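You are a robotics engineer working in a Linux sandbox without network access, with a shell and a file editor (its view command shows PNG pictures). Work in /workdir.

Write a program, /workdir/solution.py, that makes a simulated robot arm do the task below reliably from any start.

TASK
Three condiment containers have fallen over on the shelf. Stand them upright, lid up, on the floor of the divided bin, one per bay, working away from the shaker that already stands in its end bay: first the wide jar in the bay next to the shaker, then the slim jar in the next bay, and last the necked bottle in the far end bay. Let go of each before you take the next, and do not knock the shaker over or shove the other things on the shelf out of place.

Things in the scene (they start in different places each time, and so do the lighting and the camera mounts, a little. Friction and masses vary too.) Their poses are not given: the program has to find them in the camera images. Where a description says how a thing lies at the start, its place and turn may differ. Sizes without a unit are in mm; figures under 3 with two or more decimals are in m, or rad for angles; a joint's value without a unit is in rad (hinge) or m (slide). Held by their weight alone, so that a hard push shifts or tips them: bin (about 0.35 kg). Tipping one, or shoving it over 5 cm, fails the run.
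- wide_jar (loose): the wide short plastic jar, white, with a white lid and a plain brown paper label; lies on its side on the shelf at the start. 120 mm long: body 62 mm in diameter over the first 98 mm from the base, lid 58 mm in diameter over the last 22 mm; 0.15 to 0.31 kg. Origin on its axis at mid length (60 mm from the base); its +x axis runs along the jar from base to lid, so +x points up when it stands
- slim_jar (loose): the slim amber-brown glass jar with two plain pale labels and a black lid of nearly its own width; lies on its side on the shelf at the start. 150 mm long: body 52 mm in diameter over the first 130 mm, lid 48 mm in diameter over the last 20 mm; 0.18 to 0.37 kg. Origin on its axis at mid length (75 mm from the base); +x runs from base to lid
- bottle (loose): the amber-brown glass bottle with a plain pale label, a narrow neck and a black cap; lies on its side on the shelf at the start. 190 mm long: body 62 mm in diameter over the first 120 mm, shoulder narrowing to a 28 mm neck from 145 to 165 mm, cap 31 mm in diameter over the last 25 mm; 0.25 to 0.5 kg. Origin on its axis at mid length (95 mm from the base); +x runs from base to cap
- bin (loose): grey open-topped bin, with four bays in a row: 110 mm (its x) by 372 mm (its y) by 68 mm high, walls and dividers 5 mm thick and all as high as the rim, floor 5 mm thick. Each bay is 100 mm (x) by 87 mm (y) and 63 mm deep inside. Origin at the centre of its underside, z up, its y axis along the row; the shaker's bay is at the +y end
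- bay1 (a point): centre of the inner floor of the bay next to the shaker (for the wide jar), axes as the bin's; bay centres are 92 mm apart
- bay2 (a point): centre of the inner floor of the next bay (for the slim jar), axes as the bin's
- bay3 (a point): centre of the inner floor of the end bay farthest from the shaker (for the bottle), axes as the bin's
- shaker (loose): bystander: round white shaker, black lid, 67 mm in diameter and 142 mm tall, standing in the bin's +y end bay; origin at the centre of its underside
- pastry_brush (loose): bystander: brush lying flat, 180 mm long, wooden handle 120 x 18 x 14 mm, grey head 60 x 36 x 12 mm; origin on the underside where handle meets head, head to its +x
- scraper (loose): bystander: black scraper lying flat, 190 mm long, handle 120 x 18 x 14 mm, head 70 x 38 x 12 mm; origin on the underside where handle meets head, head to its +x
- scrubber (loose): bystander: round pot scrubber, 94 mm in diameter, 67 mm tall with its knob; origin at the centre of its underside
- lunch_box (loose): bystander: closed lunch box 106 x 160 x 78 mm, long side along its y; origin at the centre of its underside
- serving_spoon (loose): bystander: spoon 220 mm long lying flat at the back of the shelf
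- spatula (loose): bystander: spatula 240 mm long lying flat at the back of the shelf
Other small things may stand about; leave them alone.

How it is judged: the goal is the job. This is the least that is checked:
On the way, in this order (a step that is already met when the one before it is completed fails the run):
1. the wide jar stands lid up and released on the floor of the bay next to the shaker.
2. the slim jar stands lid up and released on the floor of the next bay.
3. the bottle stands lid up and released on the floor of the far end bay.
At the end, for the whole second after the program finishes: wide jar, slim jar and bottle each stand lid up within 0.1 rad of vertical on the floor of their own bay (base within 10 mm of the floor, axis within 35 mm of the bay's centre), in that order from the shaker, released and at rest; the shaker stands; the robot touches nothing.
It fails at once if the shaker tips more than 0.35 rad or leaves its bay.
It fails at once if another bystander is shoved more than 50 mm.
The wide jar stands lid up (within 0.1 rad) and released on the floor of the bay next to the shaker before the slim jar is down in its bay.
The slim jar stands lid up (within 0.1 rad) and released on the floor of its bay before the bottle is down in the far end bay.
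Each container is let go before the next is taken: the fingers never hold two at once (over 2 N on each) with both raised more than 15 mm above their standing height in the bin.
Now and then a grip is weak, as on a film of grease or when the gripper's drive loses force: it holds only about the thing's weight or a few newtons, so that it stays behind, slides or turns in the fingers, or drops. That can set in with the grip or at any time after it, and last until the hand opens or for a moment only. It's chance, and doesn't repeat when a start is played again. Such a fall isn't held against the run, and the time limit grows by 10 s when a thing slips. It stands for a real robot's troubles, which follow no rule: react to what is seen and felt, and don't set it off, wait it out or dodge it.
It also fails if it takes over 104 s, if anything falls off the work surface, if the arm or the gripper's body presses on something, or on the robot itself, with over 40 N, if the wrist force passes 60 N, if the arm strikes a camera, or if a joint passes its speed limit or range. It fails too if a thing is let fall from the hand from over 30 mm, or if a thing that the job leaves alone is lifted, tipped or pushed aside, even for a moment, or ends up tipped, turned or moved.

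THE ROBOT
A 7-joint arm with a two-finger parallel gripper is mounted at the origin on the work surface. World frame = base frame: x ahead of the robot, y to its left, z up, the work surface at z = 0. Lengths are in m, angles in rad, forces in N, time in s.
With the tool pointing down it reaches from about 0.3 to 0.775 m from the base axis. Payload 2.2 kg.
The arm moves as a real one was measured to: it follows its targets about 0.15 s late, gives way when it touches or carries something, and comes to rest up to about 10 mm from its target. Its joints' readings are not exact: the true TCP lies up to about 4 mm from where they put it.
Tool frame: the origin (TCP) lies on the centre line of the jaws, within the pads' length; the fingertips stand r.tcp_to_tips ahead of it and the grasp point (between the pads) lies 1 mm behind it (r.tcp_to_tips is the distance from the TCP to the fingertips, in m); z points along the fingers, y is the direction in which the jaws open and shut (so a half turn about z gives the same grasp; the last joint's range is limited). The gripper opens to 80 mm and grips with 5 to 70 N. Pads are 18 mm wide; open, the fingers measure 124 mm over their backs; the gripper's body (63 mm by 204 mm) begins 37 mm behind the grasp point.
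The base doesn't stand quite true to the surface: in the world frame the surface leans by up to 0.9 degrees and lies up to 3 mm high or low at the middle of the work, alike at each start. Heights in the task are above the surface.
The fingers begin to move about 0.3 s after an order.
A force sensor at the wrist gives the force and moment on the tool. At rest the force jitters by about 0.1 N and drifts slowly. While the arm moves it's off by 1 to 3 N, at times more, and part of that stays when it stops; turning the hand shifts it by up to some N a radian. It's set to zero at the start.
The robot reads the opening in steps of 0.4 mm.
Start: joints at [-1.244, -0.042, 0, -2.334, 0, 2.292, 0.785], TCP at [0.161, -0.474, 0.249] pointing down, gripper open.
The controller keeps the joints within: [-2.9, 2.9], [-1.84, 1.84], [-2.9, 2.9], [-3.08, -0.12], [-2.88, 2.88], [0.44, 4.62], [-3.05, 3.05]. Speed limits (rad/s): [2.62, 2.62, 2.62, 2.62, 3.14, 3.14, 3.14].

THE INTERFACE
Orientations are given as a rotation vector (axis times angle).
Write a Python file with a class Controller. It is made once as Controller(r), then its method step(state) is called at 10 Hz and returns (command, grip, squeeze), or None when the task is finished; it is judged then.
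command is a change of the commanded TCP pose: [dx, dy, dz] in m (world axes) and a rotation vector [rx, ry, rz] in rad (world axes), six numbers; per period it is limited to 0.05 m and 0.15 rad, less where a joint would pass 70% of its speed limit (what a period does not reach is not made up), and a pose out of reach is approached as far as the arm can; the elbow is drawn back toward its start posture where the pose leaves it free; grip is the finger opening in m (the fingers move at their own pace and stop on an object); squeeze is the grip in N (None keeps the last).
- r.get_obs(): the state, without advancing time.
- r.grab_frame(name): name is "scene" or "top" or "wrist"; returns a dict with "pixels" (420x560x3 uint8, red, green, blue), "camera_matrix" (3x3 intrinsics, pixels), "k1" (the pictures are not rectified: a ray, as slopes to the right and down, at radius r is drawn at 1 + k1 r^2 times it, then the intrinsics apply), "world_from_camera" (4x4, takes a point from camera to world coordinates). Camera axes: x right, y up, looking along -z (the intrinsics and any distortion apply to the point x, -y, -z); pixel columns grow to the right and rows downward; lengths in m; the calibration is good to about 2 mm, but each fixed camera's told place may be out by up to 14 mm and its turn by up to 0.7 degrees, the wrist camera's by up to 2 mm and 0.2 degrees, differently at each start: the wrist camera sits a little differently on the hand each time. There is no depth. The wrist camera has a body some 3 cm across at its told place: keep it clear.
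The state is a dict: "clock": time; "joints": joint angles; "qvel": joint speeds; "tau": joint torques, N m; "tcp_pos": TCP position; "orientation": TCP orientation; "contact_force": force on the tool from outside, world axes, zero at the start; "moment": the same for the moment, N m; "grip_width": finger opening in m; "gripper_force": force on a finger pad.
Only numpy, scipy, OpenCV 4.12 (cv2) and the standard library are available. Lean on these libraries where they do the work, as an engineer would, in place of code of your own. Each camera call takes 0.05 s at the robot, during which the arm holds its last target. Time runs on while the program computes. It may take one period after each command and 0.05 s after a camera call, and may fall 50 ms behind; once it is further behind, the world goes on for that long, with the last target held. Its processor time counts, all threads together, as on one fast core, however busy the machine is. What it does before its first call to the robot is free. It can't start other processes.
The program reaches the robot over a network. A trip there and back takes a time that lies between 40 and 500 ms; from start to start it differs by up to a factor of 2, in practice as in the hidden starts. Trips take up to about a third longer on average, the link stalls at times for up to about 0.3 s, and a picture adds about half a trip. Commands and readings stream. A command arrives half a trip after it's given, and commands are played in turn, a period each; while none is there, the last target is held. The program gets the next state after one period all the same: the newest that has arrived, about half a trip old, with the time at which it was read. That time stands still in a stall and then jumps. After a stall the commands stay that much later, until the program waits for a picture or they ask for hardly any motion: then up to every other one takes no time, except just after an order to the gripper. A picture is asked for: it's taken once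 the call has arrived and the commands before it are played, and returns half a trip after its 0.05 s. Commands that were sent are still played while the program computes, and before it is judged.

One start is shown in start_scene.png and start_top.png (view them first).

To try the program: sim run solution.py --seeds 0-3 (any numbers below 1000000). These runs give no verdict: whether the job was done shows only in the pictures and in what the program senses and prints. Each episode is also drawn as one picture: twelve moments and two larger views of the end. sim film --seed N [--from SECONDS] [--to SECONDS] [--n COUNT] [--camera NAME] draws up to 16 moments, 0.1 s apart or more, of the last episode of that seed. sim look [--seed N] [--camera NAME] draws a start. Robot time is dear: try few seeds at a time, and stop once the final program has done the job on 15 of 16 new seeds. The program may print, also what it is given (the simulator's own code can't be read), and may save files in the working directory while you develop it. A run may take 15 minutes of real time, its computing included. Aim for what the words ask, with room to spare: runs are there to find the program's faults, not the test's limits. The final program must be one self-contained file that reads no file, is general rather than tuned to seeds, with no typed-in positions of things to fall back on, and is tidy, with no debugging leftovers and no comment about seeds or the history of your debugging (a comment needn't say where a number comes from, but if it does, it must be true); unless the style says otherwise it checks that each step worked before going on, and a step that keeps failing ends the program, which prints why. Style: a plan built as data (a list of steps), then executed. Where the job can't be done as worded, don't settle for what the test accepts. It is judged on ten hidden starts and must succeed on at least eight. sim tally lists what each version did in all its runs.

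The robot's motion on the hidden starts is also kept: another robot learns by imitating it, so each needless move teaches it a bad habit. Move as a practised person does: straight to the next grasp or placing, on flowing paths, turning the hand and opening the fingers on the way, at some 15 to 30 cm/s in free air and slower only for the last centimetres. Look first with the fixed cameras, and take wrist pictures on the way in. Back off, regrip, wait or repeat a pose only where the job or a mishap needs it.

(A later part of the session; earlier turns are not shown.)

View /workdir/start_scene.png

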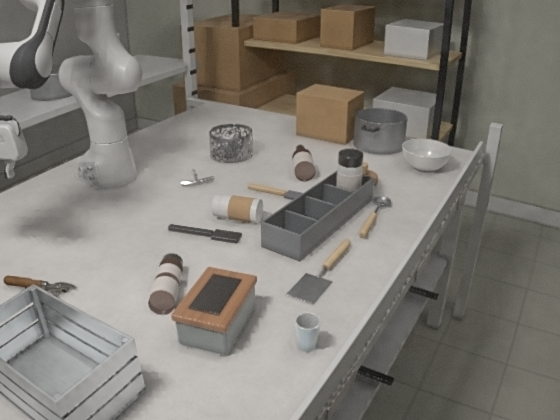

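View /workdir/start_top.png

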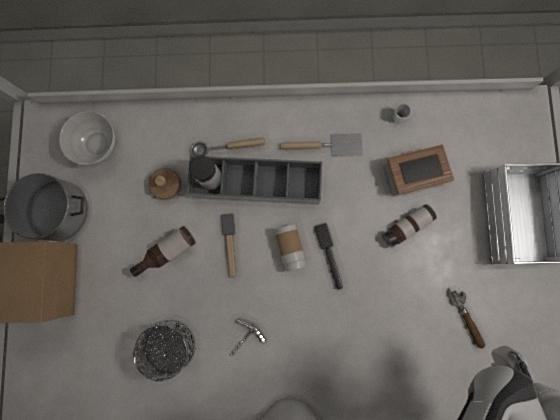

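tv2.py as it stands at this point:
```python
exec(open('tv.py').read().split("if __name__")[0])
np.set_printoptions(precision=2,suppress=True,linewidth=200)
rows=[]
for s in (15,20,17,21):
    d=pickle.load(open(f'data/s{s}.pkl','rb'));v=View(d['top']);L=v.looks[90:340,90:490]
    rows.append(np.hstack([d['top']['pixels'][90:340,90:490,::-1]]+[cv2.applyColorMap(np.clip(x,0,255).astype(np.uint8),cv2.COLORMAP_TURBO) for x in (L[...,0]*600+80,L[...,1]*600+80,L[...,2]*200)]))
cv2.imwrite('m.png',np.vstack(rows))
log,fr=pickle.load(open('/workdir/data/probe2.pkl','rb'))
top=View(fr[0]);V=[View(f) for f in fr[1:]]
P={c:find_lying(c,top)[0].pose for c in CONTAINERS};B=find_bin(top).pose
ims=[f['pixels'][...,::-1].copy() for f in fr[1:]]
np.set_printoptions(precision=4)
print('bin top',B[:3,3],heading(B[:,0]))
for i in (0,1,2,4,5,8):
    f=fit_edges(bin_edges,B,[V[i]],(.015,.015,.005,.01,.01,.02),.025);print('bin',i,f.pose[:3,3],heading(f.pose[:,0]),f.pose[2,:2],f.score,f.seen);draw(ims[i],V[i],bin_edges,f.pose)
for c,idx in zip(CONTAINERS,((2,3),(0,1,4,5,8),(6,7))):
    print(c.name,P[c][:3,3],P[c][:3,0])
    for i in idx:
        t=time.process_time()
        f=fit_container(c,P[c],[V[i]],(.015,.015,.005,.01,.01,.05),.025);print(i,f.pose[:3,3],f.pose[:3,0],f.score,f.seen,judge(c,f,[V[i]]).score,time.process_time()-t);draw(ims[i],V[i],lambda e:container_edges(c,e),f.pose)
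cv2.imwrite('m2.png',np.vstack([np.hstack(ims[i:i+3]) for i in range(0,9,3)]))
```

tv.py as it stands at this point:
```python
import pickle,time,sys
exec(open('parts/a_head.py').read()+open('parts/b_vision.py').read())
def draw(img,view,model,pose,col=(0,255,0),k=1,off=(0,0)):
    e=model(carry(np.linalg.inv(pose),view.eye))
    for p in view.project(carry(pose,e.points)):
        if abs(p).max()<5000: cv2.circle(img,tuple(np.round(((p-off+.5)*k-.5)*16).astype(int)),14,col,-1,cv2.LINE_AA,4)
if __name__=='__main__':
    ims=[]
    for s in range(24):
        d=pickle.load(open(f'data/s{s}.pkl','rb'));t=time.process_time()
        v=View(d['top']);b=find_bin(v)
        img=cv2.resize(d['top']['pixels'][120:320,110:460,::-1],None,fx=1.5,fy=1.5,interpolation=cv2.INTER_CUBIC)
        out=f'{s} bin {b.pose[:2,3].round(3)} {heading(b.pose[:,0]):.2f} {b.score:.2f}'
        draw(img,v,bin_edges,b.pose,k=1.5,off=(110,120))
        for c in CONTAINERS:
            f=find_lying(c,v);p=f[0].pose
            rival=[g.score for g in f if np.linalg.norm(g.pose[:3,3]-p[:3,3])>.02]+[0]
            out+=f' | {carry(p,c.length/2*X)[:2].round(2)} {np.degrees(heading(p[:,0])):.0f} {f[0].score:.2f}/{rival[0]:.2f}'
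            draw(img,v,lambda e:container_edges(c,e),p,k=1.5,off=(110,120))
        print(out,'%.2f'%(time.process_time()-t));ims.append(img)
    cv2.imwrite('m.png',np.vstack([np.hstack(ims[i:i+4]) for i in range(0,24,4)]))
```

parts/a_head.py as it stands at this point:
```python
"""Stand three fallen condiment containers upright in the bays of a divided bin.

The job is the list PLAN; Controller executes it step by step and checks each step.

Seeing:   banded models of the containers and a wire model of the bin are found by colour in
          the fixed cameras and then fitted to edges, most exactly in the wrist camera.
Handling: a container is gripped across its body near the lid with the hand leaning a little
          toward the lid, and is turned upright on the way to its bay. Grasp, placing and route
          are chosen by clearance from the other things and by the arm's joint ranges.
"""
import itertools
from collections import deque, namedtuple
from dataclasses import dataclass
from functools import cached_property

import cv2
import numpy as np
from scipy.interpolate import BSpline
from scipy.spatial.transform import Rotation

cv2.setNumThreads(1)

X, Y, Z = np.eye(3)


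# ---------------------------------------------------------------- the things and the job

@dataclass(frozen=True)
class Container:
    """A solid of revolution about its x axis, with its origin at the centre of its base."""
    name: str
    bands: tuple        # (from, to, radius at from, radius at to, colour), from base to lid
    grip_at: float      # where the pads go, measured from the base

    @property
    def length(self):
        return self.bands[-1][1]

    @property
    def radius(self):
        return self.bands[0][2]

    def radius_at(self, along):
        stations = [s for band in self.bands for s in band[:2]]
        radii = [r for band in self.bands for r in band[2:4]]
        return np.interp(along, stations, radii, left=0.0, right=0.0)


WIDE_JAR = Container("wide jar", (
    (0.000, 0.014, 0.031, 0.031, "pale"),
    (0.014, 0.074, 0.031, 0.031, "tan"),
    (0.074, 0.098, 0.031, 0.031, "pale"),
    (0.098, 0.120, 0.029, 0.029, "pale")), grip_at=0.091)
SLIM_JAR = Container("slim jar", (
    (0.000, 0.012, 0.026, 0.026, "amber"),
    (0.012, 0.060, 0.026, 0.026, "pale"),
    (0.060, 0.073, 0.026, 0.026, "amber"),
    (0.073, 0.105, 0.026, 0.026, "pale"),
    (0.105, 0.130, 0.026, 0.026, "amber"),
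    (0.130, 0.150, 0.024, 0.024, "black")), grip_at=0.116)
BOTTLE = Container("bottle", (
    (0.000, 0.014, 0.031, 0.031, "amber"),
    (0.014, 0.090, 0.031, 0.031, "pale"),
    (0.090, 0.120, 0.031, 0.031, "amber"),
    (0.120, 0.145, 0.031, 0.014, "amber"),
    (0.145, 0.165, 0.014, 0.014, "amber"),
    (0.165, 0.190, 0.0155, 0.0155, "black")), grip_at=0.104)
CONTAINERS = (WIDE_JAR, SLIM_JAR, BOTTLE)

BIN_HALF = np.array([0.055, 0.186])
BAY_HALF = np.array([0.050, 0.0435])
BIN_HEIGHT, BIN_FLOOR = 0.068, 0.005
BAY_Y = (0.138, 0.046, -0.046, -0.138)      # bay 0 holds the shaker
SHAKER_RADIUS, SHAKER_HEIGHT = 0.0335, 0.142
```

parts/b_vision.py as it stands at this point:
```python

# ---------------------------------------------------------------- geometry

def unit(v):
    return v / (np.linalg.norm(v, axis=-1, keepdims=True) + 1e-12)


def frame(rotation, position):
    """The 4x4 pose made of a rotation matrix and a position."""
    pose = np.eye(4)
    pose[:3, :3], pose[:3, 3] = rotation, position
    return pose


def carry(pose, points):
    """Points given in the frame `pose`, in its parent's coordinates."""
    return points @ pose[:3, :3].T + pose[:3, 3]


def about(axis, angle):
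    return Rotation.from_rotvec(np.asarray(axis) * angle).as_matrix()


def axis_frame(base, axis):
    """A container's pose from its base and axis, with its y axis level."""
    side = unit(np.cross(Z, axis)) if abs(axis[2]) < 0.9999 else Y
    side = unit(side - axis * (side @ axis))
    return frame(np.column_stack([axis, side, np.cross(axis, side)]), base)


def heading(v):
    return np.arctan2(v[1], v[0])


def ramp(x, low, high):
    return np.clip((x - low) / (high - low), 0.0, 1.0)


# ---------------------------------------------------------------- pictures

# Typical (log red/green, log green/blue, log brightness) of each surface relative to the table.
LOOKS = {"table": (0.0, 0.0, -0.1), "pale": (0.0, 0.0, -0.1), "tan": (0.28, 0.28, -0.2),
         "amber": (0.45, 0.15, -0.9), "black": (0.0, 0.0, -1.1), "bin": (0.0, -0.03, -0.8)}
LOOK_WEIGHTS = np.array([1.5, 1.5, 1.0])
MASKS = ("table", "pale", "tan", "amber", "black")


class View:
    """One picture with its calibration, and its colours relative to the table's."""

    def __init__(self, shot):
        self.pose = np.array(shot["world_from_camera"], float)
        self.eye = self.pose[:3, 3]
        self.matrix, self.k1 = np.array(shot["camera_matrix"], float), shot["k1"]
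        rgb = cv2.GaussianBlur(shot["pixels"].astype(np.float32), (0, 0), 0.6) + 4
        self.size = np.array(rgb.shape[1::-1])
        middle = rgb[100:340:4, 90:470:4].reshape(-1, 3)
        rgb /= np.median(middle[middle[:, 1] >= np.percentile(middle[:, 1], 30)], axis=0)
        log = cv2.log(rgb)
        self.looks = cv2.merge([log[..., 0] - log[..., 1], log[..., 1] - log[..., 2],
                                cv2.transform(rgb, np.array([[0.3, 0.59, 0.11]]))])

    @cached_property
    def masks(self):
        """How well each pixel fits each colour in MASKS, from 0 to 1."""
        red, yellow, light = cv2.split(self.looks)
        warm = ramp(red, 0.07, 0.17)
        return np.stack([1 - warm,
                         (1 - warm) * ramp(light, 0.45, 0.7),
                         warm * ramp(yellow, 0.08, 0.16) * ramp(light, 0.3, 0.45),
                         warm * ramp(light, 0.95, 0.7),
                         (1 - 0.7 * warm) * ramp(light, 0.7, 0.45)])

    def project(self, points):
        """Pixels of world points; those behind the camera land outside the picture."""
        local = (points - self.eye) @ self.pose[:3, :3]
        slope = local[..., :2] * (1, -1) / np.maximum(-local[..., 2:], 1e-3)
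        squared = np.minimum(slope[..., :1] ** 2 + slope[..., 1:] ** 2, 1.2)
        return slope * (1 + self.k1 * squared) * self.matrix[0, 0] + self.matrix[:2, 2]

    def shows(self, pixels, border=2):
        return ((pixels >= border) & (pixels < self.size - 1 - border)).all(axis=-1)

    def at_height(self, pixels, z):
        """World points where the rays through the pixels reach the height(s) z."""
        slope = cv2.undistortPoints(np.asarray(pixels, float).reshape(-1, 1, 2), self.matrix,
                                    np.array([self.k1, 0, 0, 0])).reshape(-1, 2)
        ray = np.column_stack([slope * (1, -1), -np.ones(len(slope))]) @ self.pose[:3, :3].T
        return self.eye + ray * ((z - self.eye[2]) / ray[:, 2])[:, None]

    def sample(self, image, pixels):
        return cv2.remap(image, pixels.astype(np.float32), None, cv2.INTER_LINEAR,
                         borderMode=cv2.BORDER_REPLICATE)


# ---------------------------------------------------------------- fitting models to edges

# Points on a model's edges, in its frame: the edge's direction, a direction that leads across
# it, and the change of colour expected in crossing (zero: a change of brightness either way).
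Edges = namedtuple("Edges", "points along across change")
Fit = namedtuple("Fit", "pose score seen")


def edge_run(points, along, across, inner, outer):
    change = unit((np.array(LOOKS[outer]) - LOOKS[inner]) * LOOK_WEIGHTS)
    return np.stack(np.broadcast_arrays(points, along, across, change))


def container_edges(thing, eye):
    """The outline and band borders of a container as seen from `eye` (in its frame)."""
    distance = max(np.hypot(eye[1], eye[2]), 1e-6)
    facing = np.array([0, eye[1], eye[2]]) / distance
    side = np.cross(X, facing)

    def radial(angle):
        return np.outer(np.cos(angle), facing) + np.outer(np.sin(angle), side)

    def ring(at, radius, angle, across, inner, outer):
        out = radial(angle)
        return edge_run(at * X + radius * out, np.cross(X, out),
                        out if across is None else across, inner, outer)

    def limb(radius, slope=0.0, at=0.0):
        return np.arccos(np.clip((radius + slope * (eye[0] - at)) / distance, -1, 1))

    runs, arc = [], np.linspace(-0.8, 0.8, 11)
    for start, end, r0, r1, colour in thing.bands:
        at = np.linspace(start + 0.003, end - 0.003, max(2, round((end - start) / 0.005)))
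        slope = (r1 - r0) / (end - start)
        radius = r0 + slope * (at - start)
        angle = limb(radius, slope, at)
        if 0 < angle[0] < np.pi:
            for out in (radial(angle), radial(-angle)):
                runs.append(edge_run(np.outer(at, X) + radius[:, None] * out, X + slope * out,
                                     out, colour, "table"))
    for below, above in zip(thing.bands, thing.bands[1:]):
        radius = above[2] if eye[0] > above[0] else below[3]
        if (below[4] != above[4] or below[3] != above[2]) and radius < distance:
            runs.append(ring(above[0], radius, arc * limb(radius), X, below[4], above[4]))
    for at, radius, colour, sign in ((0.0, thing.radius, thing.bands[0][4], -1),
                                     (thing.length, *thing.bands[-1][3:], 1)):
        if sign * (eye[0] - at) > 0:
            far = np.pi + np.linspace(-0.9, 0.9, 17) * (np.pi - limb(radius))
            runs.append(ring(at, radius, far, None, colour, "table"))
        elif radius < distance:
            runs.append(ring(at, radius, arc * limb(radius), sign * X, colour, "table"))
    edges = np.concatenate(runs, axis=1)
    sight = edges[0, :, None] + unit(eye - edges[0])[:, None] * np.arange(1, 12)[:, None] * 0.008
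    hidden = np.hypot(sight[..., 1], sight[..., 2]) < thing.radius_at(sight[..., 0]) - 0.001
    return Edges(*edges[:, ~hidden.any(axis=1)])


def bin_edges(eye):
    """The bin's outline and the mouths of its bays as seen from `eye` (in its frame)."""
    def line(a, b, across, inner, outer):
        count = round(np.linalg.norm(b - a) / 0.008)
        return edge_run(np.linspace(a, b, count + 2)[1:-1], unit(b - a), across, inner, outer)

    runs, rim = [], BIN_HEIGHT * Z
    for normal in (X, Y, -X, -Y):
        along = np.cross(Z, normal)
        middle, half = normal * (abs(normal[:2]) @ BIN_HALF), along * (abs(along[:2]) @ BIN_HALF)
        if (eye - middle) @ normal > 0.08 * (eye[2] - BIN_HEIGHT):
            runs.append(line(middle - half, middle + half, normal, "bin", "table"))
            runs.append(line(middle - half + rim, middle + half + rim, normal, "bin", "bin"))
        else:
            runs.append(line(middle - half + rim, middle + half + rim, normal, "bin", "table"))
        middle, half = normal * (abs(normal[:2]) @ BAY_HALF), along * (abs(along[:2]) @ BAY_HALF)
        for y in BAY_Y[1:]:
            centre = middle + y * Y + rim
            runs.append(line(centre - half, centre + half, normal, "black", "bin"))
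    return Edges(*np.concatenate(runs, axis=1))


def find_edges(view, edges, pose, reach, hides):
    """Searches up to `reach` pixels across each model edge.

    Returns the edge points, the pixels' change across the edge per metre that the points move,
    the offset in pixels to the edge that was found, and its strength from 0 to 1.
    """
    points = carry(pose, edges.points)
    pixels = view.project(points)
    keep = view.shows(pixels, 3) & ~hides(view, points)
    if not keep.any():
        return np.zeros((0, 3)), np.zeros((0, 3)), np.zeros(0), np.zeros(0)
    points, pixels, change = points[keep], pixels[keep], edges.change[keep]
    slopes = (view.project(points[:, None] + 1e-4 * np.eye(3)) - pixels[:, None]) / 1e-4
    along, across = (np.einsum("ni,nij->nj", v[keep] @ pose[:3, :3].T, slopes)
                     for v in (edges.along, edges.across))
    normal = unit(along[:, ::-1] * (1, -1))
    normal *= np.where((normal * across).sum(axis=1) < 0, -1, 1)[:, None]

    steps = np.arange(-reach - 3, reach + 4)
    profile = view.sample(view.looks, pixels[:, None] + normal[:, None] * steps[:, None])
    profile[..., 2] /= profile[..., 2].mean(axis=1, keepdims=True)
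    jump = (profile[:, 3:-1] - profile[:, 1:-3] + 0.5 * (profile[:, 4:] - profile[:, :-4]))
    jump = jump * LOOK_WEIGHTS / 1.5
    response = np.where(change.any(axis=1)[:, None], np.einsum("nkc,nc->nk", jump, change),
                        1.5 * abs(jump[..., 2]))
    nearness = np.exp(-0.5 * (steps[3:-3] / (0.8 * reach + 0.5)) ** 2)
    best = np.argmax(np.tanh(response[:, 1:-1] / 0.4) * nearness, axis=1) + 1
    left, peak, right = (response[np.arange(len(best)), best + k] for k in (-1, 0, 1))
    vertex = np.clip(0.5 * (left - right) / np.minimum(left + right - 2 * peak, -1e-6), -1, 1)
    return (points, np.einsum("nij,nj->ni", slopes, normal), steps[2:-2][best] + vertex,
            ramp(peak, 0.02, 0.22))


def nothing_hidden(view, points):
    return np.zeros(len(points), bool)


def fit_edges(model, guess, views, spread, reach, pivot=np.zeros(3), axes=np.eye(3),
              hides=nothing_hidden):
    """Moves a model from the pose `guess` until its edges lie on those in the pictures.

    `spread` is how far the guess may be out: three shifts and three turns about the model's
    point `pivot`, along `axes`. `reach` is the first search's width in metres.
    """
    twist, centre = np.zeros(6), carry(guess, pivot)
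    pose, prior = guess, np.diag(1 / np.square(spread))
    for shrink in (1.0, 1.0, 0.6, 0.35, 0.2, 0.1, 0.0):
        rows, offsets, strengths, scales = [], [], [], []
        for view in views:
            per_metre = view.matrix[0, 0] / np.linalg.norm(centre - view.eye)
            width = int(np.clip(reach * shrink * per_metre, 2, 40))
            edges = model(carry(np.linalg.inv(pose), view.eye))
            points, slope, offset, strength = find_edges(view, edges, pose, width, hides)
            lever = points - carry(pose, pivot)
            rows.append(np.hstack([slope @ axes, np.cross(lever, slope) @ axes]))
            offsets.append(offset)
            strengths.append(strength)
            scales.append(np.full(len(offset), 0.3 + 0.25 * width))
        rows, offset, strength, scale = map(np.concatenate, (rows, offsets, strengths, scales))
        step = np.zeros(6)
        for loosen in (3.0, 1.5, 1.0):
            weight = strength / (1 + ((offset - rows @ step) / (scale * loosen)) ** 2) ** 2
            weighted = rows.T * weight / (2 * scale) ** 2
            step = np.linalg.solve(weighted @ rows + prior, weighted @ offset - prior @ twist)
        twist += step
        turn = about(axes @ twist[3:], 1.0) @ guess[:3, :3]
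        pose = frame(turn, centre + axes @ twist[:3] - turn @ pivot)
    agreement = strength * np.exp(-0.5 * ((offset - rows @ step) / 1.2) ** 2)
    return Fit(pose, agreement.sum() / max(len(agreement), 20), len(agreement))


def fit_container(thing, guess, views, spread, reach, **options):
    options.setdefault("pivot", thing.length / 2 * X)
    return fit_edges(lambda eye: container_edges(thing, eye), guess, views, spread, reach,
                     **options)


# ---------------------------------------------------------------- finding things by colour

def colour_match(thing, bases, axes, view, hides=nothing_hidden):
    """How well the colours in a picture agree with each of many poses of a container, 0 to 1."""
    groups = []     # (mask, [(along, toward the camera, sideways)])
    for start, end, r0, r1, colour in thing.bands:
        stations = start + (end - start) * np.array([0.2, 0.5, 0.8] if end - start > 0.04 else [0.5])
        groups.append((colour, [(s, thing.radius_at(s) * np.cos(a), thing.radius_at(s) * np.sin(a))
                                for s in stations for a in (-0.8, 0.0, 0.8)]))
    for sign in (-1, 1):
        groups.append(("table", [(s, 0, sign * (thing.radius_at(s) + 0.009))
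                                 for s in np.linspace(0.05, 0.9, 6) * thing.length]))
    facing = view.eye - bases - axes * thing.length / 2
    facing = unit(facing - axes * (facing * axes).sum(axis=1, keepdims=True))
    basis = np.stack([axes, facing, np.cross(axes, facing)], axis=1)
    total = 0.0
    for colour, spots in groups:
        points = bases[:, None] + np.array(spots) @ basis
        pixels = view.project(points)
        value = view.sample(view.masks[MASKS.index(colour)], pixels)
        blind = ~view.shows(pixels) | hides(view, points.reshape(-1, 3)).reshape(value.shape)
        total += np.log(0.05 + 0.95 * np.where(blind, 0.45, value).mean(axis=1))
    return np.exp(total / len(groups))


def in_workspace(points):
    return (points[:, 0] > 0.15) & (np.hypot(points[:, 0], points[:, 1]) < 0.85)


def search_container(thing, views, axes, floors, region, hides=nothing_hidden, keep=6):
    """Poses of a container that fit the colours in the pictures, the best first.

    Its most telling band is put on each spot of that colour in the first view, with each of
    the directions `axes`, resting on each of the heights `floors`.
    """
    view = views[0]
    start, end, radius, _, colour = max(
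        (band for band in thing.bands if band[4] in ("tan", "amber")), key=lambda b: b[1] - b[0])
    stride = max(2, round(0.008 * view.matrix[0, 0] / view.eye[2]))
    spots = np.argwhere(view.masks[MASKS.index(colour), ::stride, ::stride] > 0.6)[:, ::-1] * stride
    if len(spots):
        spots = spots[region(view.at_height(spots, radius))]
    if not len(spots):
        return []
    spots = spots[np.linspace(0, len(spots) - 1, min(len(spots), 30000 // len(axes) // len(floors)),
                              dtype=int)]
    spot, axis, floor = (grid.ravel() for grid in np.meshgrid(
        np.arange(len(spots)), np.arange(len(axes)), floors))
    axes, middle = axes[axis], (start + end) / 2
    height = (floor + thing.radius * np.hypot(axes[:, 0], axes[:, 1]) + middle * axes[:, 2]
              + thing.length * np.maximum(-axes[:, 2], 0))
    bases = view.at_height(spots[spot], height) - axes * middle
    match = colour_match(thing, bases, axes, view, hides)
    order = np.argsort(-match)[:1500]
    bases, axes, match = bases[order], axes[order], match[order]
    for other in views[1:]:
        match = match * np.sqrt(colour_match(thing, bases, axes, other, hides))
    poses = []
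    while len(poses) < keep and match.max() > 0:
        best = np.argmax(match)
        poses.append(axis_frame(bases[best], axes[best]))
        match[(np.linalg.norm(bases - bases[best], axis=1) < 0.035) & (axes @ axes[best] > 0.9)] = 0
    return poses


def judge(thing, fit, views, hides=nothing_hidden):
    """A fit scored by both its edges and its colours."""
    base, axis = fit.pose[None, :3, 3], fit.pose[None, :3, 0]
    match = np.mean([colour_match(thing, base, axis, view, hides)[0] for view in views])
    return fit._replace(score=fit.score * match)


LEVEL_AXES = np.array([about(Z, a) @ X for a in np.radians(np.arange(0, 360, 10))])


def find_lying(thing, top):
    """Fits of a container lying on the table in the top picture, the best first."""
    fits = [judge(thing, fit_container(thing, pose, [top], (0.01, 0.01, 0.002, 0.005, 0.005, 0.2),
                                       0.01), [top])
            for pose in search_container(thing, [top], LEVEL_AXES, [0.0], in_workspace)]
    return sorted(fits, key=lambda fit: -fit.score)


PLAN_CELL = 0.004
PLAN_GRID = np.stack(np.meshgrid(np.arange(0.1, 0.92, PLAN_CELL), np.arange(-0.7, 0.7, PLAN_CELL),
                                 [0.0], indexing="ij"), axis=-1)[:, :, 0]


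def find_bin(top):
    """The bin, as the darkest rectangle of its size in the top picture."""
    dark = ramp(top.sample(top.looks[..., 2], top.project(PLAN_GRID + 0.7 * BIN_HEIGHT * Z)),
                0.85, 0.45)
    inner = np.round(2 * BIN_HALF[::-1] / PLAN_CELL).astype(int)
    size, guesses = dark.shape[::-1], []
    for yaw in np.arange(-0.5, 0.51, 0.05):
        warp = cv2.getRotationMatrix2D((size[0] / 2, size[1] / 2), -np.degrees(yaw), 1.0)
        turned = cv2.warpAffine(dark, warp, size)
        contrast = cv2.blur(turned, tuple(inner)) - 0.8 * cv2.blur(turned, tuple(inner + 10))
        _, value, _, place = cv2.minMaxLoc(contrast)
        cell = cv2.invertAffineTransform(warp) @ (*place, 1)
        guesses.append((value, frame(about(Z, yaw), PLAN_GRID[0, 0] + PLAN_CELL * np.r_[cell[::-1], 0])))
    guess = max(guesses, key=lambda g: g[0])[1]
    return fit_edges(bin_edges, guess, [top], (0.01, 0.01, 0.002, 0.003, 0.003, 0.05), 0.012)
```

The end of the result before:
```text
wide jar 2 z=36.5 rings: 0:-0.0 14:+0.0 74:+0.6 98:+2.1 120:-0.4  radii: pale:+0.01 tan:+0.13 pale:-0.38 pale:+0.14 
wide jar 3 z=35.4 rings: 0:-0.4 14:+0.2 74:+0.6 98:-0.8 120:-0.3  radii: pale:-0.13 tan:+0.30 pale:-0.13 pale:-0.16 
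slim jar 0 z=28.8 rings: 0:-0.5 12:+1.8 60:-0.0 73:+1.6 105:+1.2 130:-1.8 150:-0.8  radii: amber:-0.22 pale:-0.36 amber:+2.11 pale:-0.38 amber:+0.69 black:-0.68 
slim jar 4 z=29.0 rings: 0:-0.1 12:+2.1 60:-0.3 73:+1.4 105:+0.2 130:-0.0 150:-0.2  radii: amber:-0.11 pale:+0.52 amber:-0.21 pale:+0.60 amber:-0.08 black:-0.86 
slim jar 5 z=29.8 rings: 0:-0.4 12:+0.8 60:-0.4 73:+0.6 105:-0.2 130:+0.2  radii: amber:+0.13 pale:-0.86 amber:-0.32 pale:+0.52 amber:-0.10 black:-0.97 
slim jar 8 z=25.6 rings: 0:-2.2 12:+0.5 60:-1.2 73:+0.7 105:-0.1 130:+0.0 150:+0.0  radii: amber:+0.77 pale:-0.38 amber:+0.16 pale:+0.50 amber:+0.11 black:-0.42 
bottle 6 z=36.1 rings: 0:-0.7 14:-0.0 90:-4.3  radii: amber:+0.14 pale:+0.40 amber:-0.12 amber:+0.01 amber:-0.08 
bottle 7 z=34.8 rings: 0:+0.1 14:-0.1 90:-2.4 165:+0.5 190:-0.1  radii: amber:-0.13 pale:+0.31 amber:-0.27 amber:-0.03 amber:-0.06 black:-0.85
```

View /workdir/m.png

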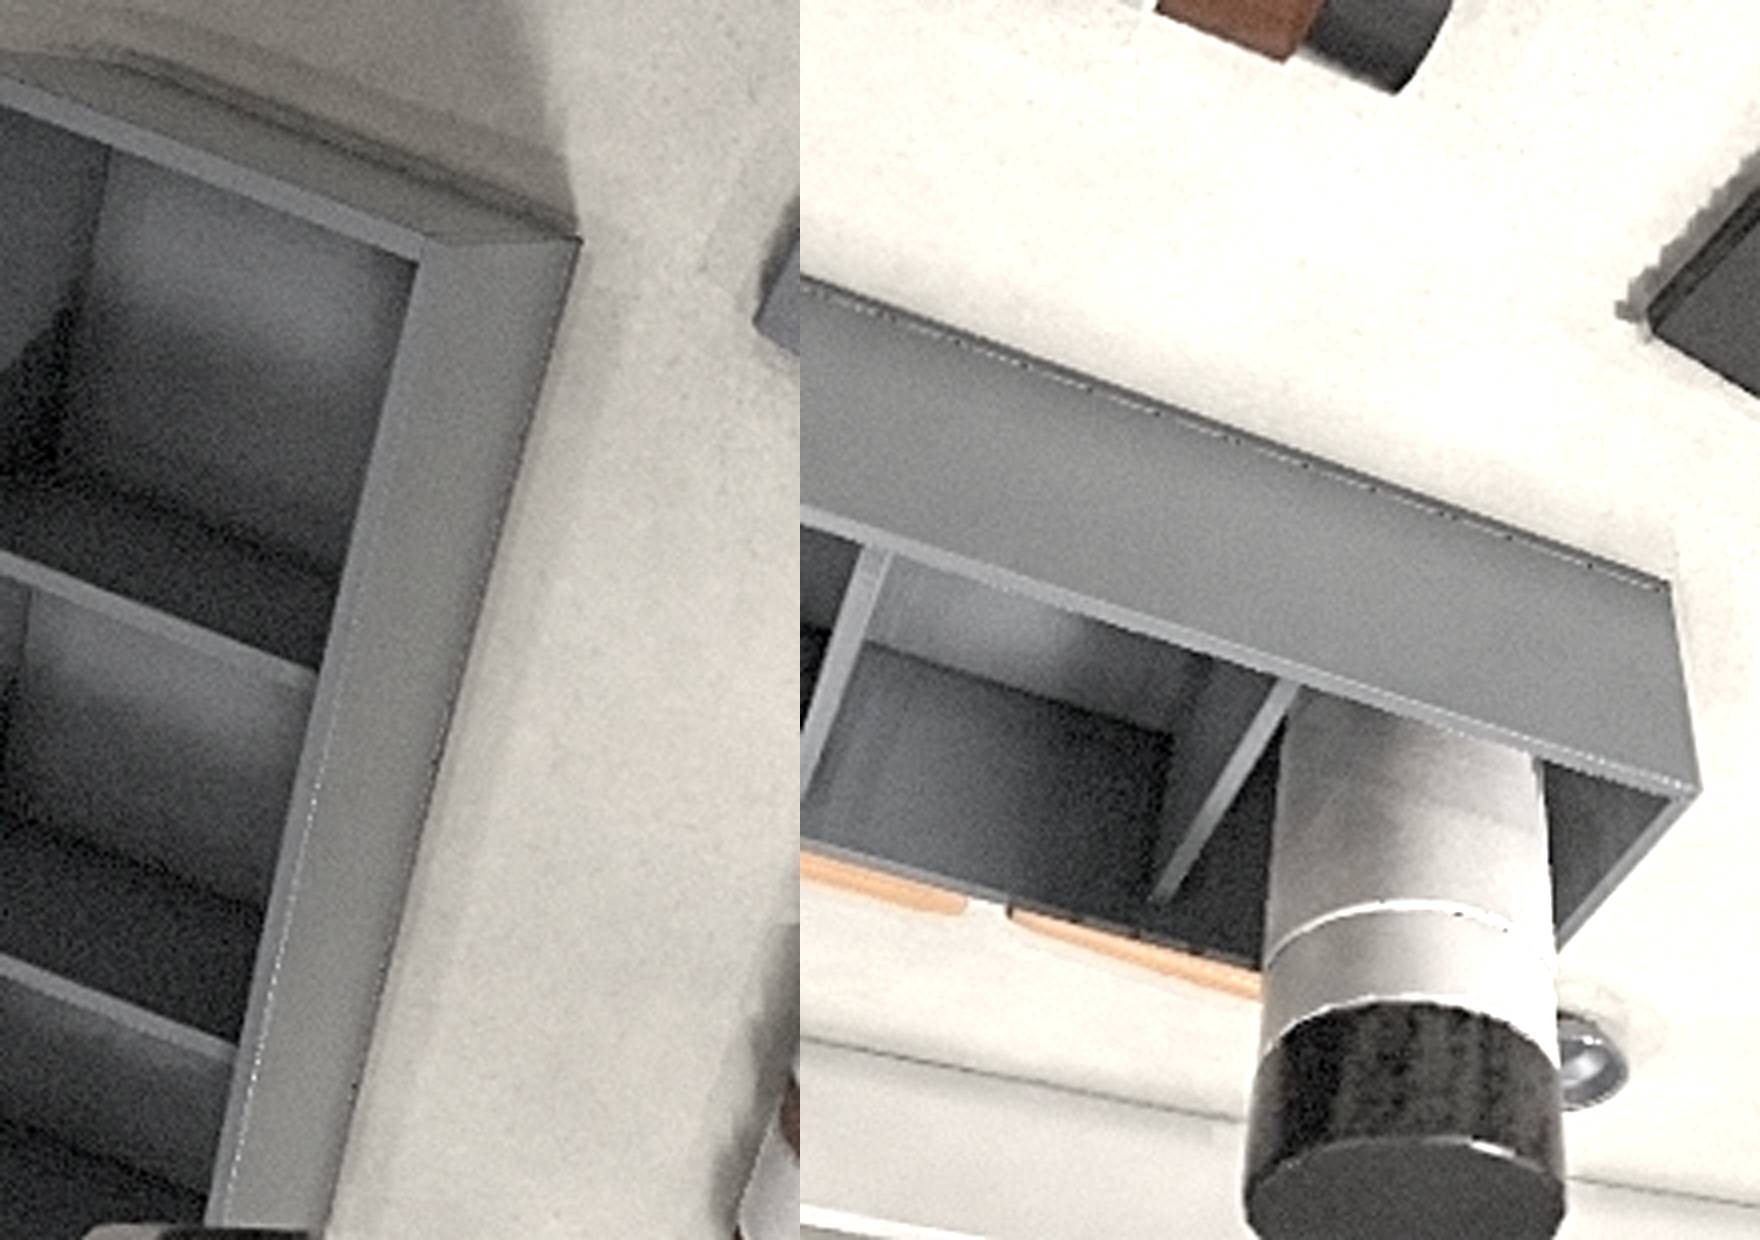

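```bash
cd /workdir; python3 - <<'E'
import re
a=open('parts/a_head.py').read()
i=a.index('@dataclass');j=a.index('CONTAINERS = ')
a=a[:i]+'''# A way to hold a container: how far the hand leans toward the lid, where the pads go (from the
# base), how far they stay short of the axis, and how much less it is liked than the best way.
Grip = namedtuple("Grip", "lean at short penalty")


@dataclass(frozen=True)
class Container:
    """A solid of revolution about its x axis, with its origin at the centre of its base."""
    name: str
    bay: int
    bands: tuple        # (from, to, radius at from, radius at to, colour), from base to lid
    grips: tuple

    @property
    def length(self):
        return self.bands[-1][1]

    @property
    def radius(self):
        return self.bands[0][2]

    def radius_at(self, along):
        stations = [s for band in self.bands for s in band[:2]]
        radii = [r for band in self.bands for r in band[2:4]]
        return np.interp(along, stations, radii, left=0.0, right=0.0)


WIDE_JAR = Container("wide jar", 1, bands=(
    (0.0000, 0.0140, 0.0310, 0.0310, "pale"),
    (0.0140, 0.0745, 0.0314, 0.0314, "tan"),
    (0.0745, 0.0980, 0.0310, 0.0310, "pale"),
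    (0.0980, 0.1200, 0.0290, 0.0290, "pale"),
), grips=(Grip(0.35, 0.091, 0.003, 0.0), Grip(0.8, 0.112, 0.0, 3.0), Grip(1.57, 0.110, 0.0, 3.0)))
SLIM_JAR = Container("slim jar", 2, bands=(
    (0.0000, 0.0135, 0.0260, 0.0260, "amber"),
    (0.0135, 0.0600, 0.0265, 0.0265, "pale"),
    (0.0600, 0.0740, 0.0260, 0.0260, "amber"),
    (0.0740, 0.1050, 0.0265, 0.0265, "pale"),
    (0.1050, 0.1300, 0.0260, 0.0260, "amber"),
    (0.1300, 0.1500, 0.0235, 0.0235, "black"),
), grips=(Grip(0.35, 0.116, 0.002, 0.0), Grip(0.6, 0.122, 0.003, 1.5), Grip(1.57, 0.121, 0.0, 3.0)))
BOTTLE = Container("bottle", 3, bands=(
    (0.0000, 0.0140, 0.0310, 0.0310, "amber"),
    (0.0140, 0.0860, 0.0315, 0.0315, "pale"),
    (0.0860, 0.1200, 0.0310, 0.0310, "amber"),
    (0.1200, 0.1450, 0.0310, 0.0140, "amber"),
    (0.1450, 0.1650, 0.0140, 0.0140, "amber"),
    (0.1650, 0.1900, 0.0150, 0.0150, "black"),
), grips=(Grip(0.35, 0.106, 0.002, 0.0), Grip(0.8, 0.178, 0.0, 6.0), Grip(1.57, 0.178, 0.0, 6.0)))
'''+a[j:]
a+='''# A step names a method of Controller; it raises Mishap when its own check fails.
Step = namedtuple("Step", "action thing")
HANDLING = ("reach", "grip", "bring", "lower", "release", "confirm")
RECOVERY = ("find_again", *HANDLING)        # replaces what is left of a container's steps
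PLAN = [Step("survey", None)] + [Step(action, thing) for thing in CONTAINERS for action in HANDLING]
MAX_MISHAPS = 4                             # per container


class Mishap(Exception):
    """A step did not work."""

'''
open('parts/a_head.py','w').write(a)
b=open('parts/b_vision.py').read()
b=b.replace('''            runs.append(line(middle - half + rim, middle + half + rim, normal, "bin", "bin"))
''','')
b=b.replace("warm = ramp(red, 0.07, 0.17)","warm = ramp(red, 0.045, 0.105)").replace("ramp(yellow, 0.08, 0.16)","ramp(yellow, 0.02, 0.07)")
b=b.replace('''        self.size = np.array(rgb.shape[1::-1])
''','''        self.clear = np.zeros(rgb.shape[:2], np.uint8)
        self.clear[3:-3, 3:-3] = 1
''')
b=b.replace('''    def shows(self, pixels, border=2):
        return ((pixels >= border) & (pixels < self.size - 1 - border)).all(axis=-1)
''','''    def cover(self, corners):
        """Leaves out the part of the picture that a convex body with these corners fills."""
        cv2.fillConvexPoly(self.clear, cv2.convexHull(self.project(corners).astype(np.int32)), 0)

    def shows(self, pixels):
        flat = pixels.reshape(-1, 2)
        rows, columns = self.clear.shape
        return self.clear[np.clip(flat[:, 1], 0, rows - 1).astype(int),
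                          np.clip(flat[:, 0], 0, columns - 1).astype(int)].reshape(pixels.shape[:-1]) > 0
''').replace("view.shows(pixels, 3)","view.shows(pixels)")
b+='''
# An upright prism with rounded corners that stands for an obstacle.
Block = namedtuple("Block", "x y yaw half_x half_y rounding top")


def bin_corners(bin_pose):
    return carry(bin_pose, np.array(list(itertools.product(
        *((-half, half) for half in BIN_HALF), (0, BIN_HEIGHT)))))


def container_outline(thing, pose):
    turn = np.linspace(0, 2 * np.pi, 12, endpoint=False)
    circle = np.column_stack([0 * turn, np.cos(turn), np.sin(turn)])
    return carry(pose, np.vstack([at * X + radius * circle for band in thing.bands
                                  for at, radius in zip(band[:2], band[2:4])]))


def find_clutter(top, known):
    """Blocks for what is neither bare table nor one of the bodies `known` by their corners.

    Heights cannot be seen from above: narrow things are taken to be flat, bulky ones tall.
    """
    red, yellow, light = cv2.split(top.looks)
    table = cv2.medianBlur(np.clip(light * 128, 0, 255).astype(np.uint8), 61) / 128
    busy = ((red > 0.07) | (yellow < -0.06) | (light < 0.52 * table)).astype(np.uint8)
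    for corners in known:
        hull = cv2.convexHull(top.project(corners).astype(np.int32))
        cv2.fillConvexPoly(busy, hull, 0)
        cv2.polylines(busy, [hull], True, 0, 7)

    def disc(size):
        return cv2.getStructuringElement(cv2.MORPH_ELLIPSE, (size, size))

    def outlines(mask):
        return cv2.findContours(mask, cv2.RETR_EXTERNAL, cv2.CHAIN_APPROX_SIMPLE)[0]

    busy = cv2.morphologyEx(cv2.morphologyEx(busy, cv2.MORPH_CLOSE, disc(3)), cv2.MORPH_OPEN, disc(3))
    cv2.drawContours(busy, [o for o in outlines(busy) if cv2.contourArea(o) < 8000], -1, 1, -1)
    bulky = cv2.morphologyEx(busy, cv2.MORPH_OPEN, disc(19))
    blocks = []
    for mask, height in ((bulky, 0.085), (busy & (1 - cv2.dilate(bulky, disc(7))), 0.015)):
        for outline in outlines(mask):
            ground = np.vstack([top.at_height(outline, z) for z in (0.0, height)])
            (x, y), size, angle = cv2.minAreaRect(ground[:, :2].astype(np.float32))
            half = np.array(size) / 2 + 0.002
            if cv2.contourArea(outline) > 25 and half.max() < 0.2 and in_workspace(ground).any():
                rounding = 0.5 * half.min()
                blocks.append(Block(x, y, np.radians(angle), *(half - rounding), rounding, height))
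    return blocks

'''
open('parts/b_vision.py','w').write(b)
E
cat >> tv.py <<'E'
    ims=[]
    for s in range(24):
        d=pickle.load(open(f'data/s{s}.pkl','rb'));v=View(d['top']);b=find_bin(v)
        known=[bin_corners(b.pose)]+[container_outline(c,find_lying(c,v)[0].pose) for c in CONTAINERS]
        img=d['top']['pixels'][...,::-1].copy();t=time.process_time();bl=find_clutter(v,known);t=time.process_time()-t
        for k in bl:
            P=carry(frame(about(Z,k.yaw),[k.x,k.y,0]),np.array([[1,1,0],[1,-1,0],[-1,-1,0],[-1,1,0]])*[k.half_x+k.rounding,k.half_y+k.rounding,0])
            cv2.polylines(img,[v.project(P).astype(np.int32)],True,(0,0,255) if k.top>.05 else (0,255,255))
        ims.append(img[90:380,30:530])
    print(t);cv2.imwrite('m2.png',np.vstack([np.hstack(ims[i:i+4]) for i in range(0,24,4)]))
E
OMP_NUM_THREADS=1 python3 tv.py;OMP_NUM_THREADS=1 python3 tv2.py
```

```bash
cd /workdir; OMP_NUM_THREADS=1 python3 tv.py >/dev/null
```

View /workdir/m2.png

```text
0 bin [ 0.677 -0.056] -0.11 0.71 | [ 0.48 -0.35] 46 0.71/0.55 | [ 0.49 -0.05] 84 0.81/0.23 | [0.53 0.3 ] 70 0.85/0.27 0.94
1 bin [0.598 0.029] 0.06 0.59 | [0.47 0.33] 47 0.62/0.51 | [ 0.43 -0.3 ] 125 0.78/0.19 | [ 0.43 -0.01] 113 0.73/0.19 0.91
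2 bin [ 0.676 -0.012] -0.08 0.76 | [0.54 0.02] 98 0.67/0.59 | [ 0.52 -0.36] -156 0.83/0.22 | [0.53 0.29] 67 0.88/0.16 0.71
3 bin [ 0.689 -0.072] -0.03 0.59 | [0.42 0.3 ] -123 0.63/0.53 | [ 0.48 -0.34] 95 0.82/0.43 | [ 0.54 -0.02] 93 0.88/0.38 0.67
4 bin [ 0.66  -0.059] -0.00 0.65 | [0.52 0.27] -73 0.67/0.52 | [ 0.46 -0.01] -96 0.81/0.20 | [ 0.48 -0.27] 127 0.70/0.16 1.05
5 bin [0.682 0.037] -0.05 0.65 | [0.42 0.36] 119 0.63/0.48 | [ 0.49 -0.03] -95 0.82/0.25 | [ 0.48 -0.32] 67 0.73/0.22 0.98
6 bin [0.619 0.046] 0.11 0.62 | [ 0.44 -0.37] -167 0.59/0.46 | [0.41 0.31] -142 0.72/0.16 | [0.45 0.06] 117 0.76/0.29 0.63
7 bin [0.685 0.06 ] -0.01 0.71 | [ 0.53 -0.04] -142 0.71/0.54 | [0.55 0.25] 113 0.87/0.36 | [ 0.49 -0.35] 71 0.80/0.40 0.66
8 bin [0.627 0.008] 0.05 0.59 | [0.43 0.32] 110 0.61/0.53 | [ 0.48 -0.32] 152 0.76/0.41 | [ 0.45 -0.02] 90 0.87/0.22 0.65
9 bin [ 0.631 -0.038] 0.05 0.51 | [ 0.42 -0.33] 67 0.66/0.56 | [ 0.48 -0.  ] -107 0.87/0.24 | [0.47 0.33] 109 0.75/0.26 0.69
10 bin [ 0.653 -0.001] -0.08 0.57 | [0.47 0.36] 144 0.62/0.60 | [ 0.41 -0.26] -62 0.78/0.15 | [ 0.47 -0.02] 123 0.79/0.17 0.75
11 bin [0.61  0.009] -0.09 0.69 | [ 0.47 -0.36] -99 0.68/0.52 | [ 0.46 -0.07] 100 0.80/0.14 | [0.4  0.36] 57 0.83/0.20 0.60
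12 bin [0.708 0.038] -0.07 0.74 | [0.5  0.37] -162 0.74/0.58 | [ 0.51 -0.05] 172 0.85/0.33 | [ 0.5  -0.34] 58 0.78/0.38 0.60
13 bin [0.664 0.114] -0.05 0.71 | [ 0.46 -0.05] -106 0.64/0.49 | [ 0.54 -0.27] 166 0.78/0.12 | [0.47 0.38] 87 0.82/0.27 0.60
14 bin [0.697 0.026] 0.09 0.58 | [0.5  0.29] 74 0.61/0.49 | [ 0.44 -0.3 ] -178 0.81/0.20 | [0.54 0.07] 73 0.82/0.32 0.73
15 bin [ 0.705 -0.007] -0.09 0.60 | [0.52 0.33] -88 0.53/0.48 | [ 0.51 -0.26] -76 0.64/0.14 | [0.53 0.01] 124 0.72/0.14 0.89
16 bin [0.682 0.034] -0.03 0.75 | [0.43 0.29] -129 0.72/0.55 | [0.45 0.01] -57 0.85/0.34 | [ 0.43 -0.37] 63 0.82/0.45 0.75
17 bin [0.653 0.003] -0.03 0.56 | [ 0.49 -0.02] 128 0.66/0.51 | [0.43 0.34] 159 0.74/0.20 | [ 0.47 -0.35] 66 0.73/0.15 0.62
18 bin [0.687 0.065] -0.09 0.58 | [0.53 0.35] -109 0.68/0.54 | [ 0.49 -0.27] 69 0.76/0.19 | [0.53 0.04] 104 0.78/0.23 0.63
19 bin [0.682 0.026] -0.08 0.77 | [ 0.49 -0.34] 152 0.64/0.51 | [0.42 0.35] -135 0.73/0.13 | [ 0.49 -0.04] 115 0.81/0.21 0.61
20 bin [ 0.681 -0.043] 0.01 0.46 | [ 0.45 -0.34] 116 0.56/0.46 | [ 0.46 -0.07] -108 0.83/0.25 | [0.46 0.35] 76 0.84/0.17 0.60
21 bin [0.64  0.021] -0.08 0.59 | [ 0.42 -0.37] -136 0.69/0.52 | [0.48 0.05] -114 0.79/0.21 | [0.51 0.34] 76 0.74/0.32 0.58
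22 bin [ 0.663 -0.028] 0.03 0.70 | [ 0.52 -0.34] 69 0.64/0.53 | [0.42 0.31] -105 0.82/0.40 | [ 0.48 -0.01] 117 0.90/0.48 0.64
23 bin [0.71  0.018] -0.09 0.63 | [ 0.51 -0.35] 147 0.65/0.55 | [ 0.49 -0.01] 141 0.79/0.22 | [0.47 0.27] 101 0.82/0.24 0.66
0.012223932999994247
bin top [ 0.6768 -0.056  -0.0004] -0.10546880173228301
bin 0 [ 0.6702 -0.0605 -0.0002] -0.09922879659155782 [-0.0092 -0.0104] 0.7477300496313838 138
bin 1 [ 0.6703 -0.0604 -0.0003] -0.09992228397470201 [-0.0095 -0.0116] 0.7358366808976614 144
bin 2 [ 0.6707 -0.057   0.0032] -0.09868529090799388 [-0.0026 -0.0061] 0.9737599363810908 44
bin 4 [ 0.6701 -0.0544  0.0019] -0.09752443575412185 [-0.0091 -0.0013] 0.9355657108547979 32
bin 5 [ 0.6718 -0.0442  0.0047] -0.10134541768029996 [-0.0011 -0.0084] 0.6749700884267614 78
bin 8 [ 0.6722 -0.0562  0.0035] -0.09690322663466829 [-0.0053 -0.0032] 0.6896702325731143 197
wide jar [ 0.4382 -0.3931  0.0308] [0.6958 0.7182 0.0001]
2 [ 0.4344 -0.3941  0.0356] [ 0.6852  0.7283 -0.0095] 0.7769779275615576 107 0.7769779275615576 0.019373289000000016
3 [ 0.4325 -0.3944  0.0345] [ 0.6831  0.7303 -0.0042] 0.7930662230126856 101 0.7930662230126856 0.016646477999999965
slim jar [ 0.483  -0.1266  0.0259] [0.1018 0.9948 0.    ]
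0 [ 0.475  -0.1272  0.0285] [ 0.091   0.9958 -0.0032] 0.8067046846644018 141 0.8067046846644018 0.018122699000000075
1 [ 0.4751 -0.1272  0.0287] [ 0.0904  0.9959 -0.0031] 0.8102279761159072 141 0.8099574367652664 0.018701700000000043
4 [ 0.4747 -0.1311  0.0285] [ 0.0885  0.9961 -0.0019] 0.8701876903155368 137 0.8603702613676752 0.02476012500000002
5 [ 0.4767 -0.1317  0.0298] [ 0.0912  0.9958 -0.001 ] 0.7951852832332789 123 0.7951852832332789 0.023445413999999998
8 [ 0.4788 -0.1293  0.0282] [ 0.0872  0.9962 -0.0023] 0.832200980254356 119 0.7765244901574484 0.022261203999999868
bottle [0.4921 0.2088 0.0308] [ 0.348   0.9375 -0.0002]
6 [0.482  0.2035 0.0353] [0.3469 0.9379 0.0041] 0.840504774726141 97 0.7485065820200347 0.02129443799999997
7 [0.4842 0.2043 0.034 ] [0.3424 0.9396 0.0036] 0.8280108748672769 131 0.7982348974311188 0.024196703999999958
```

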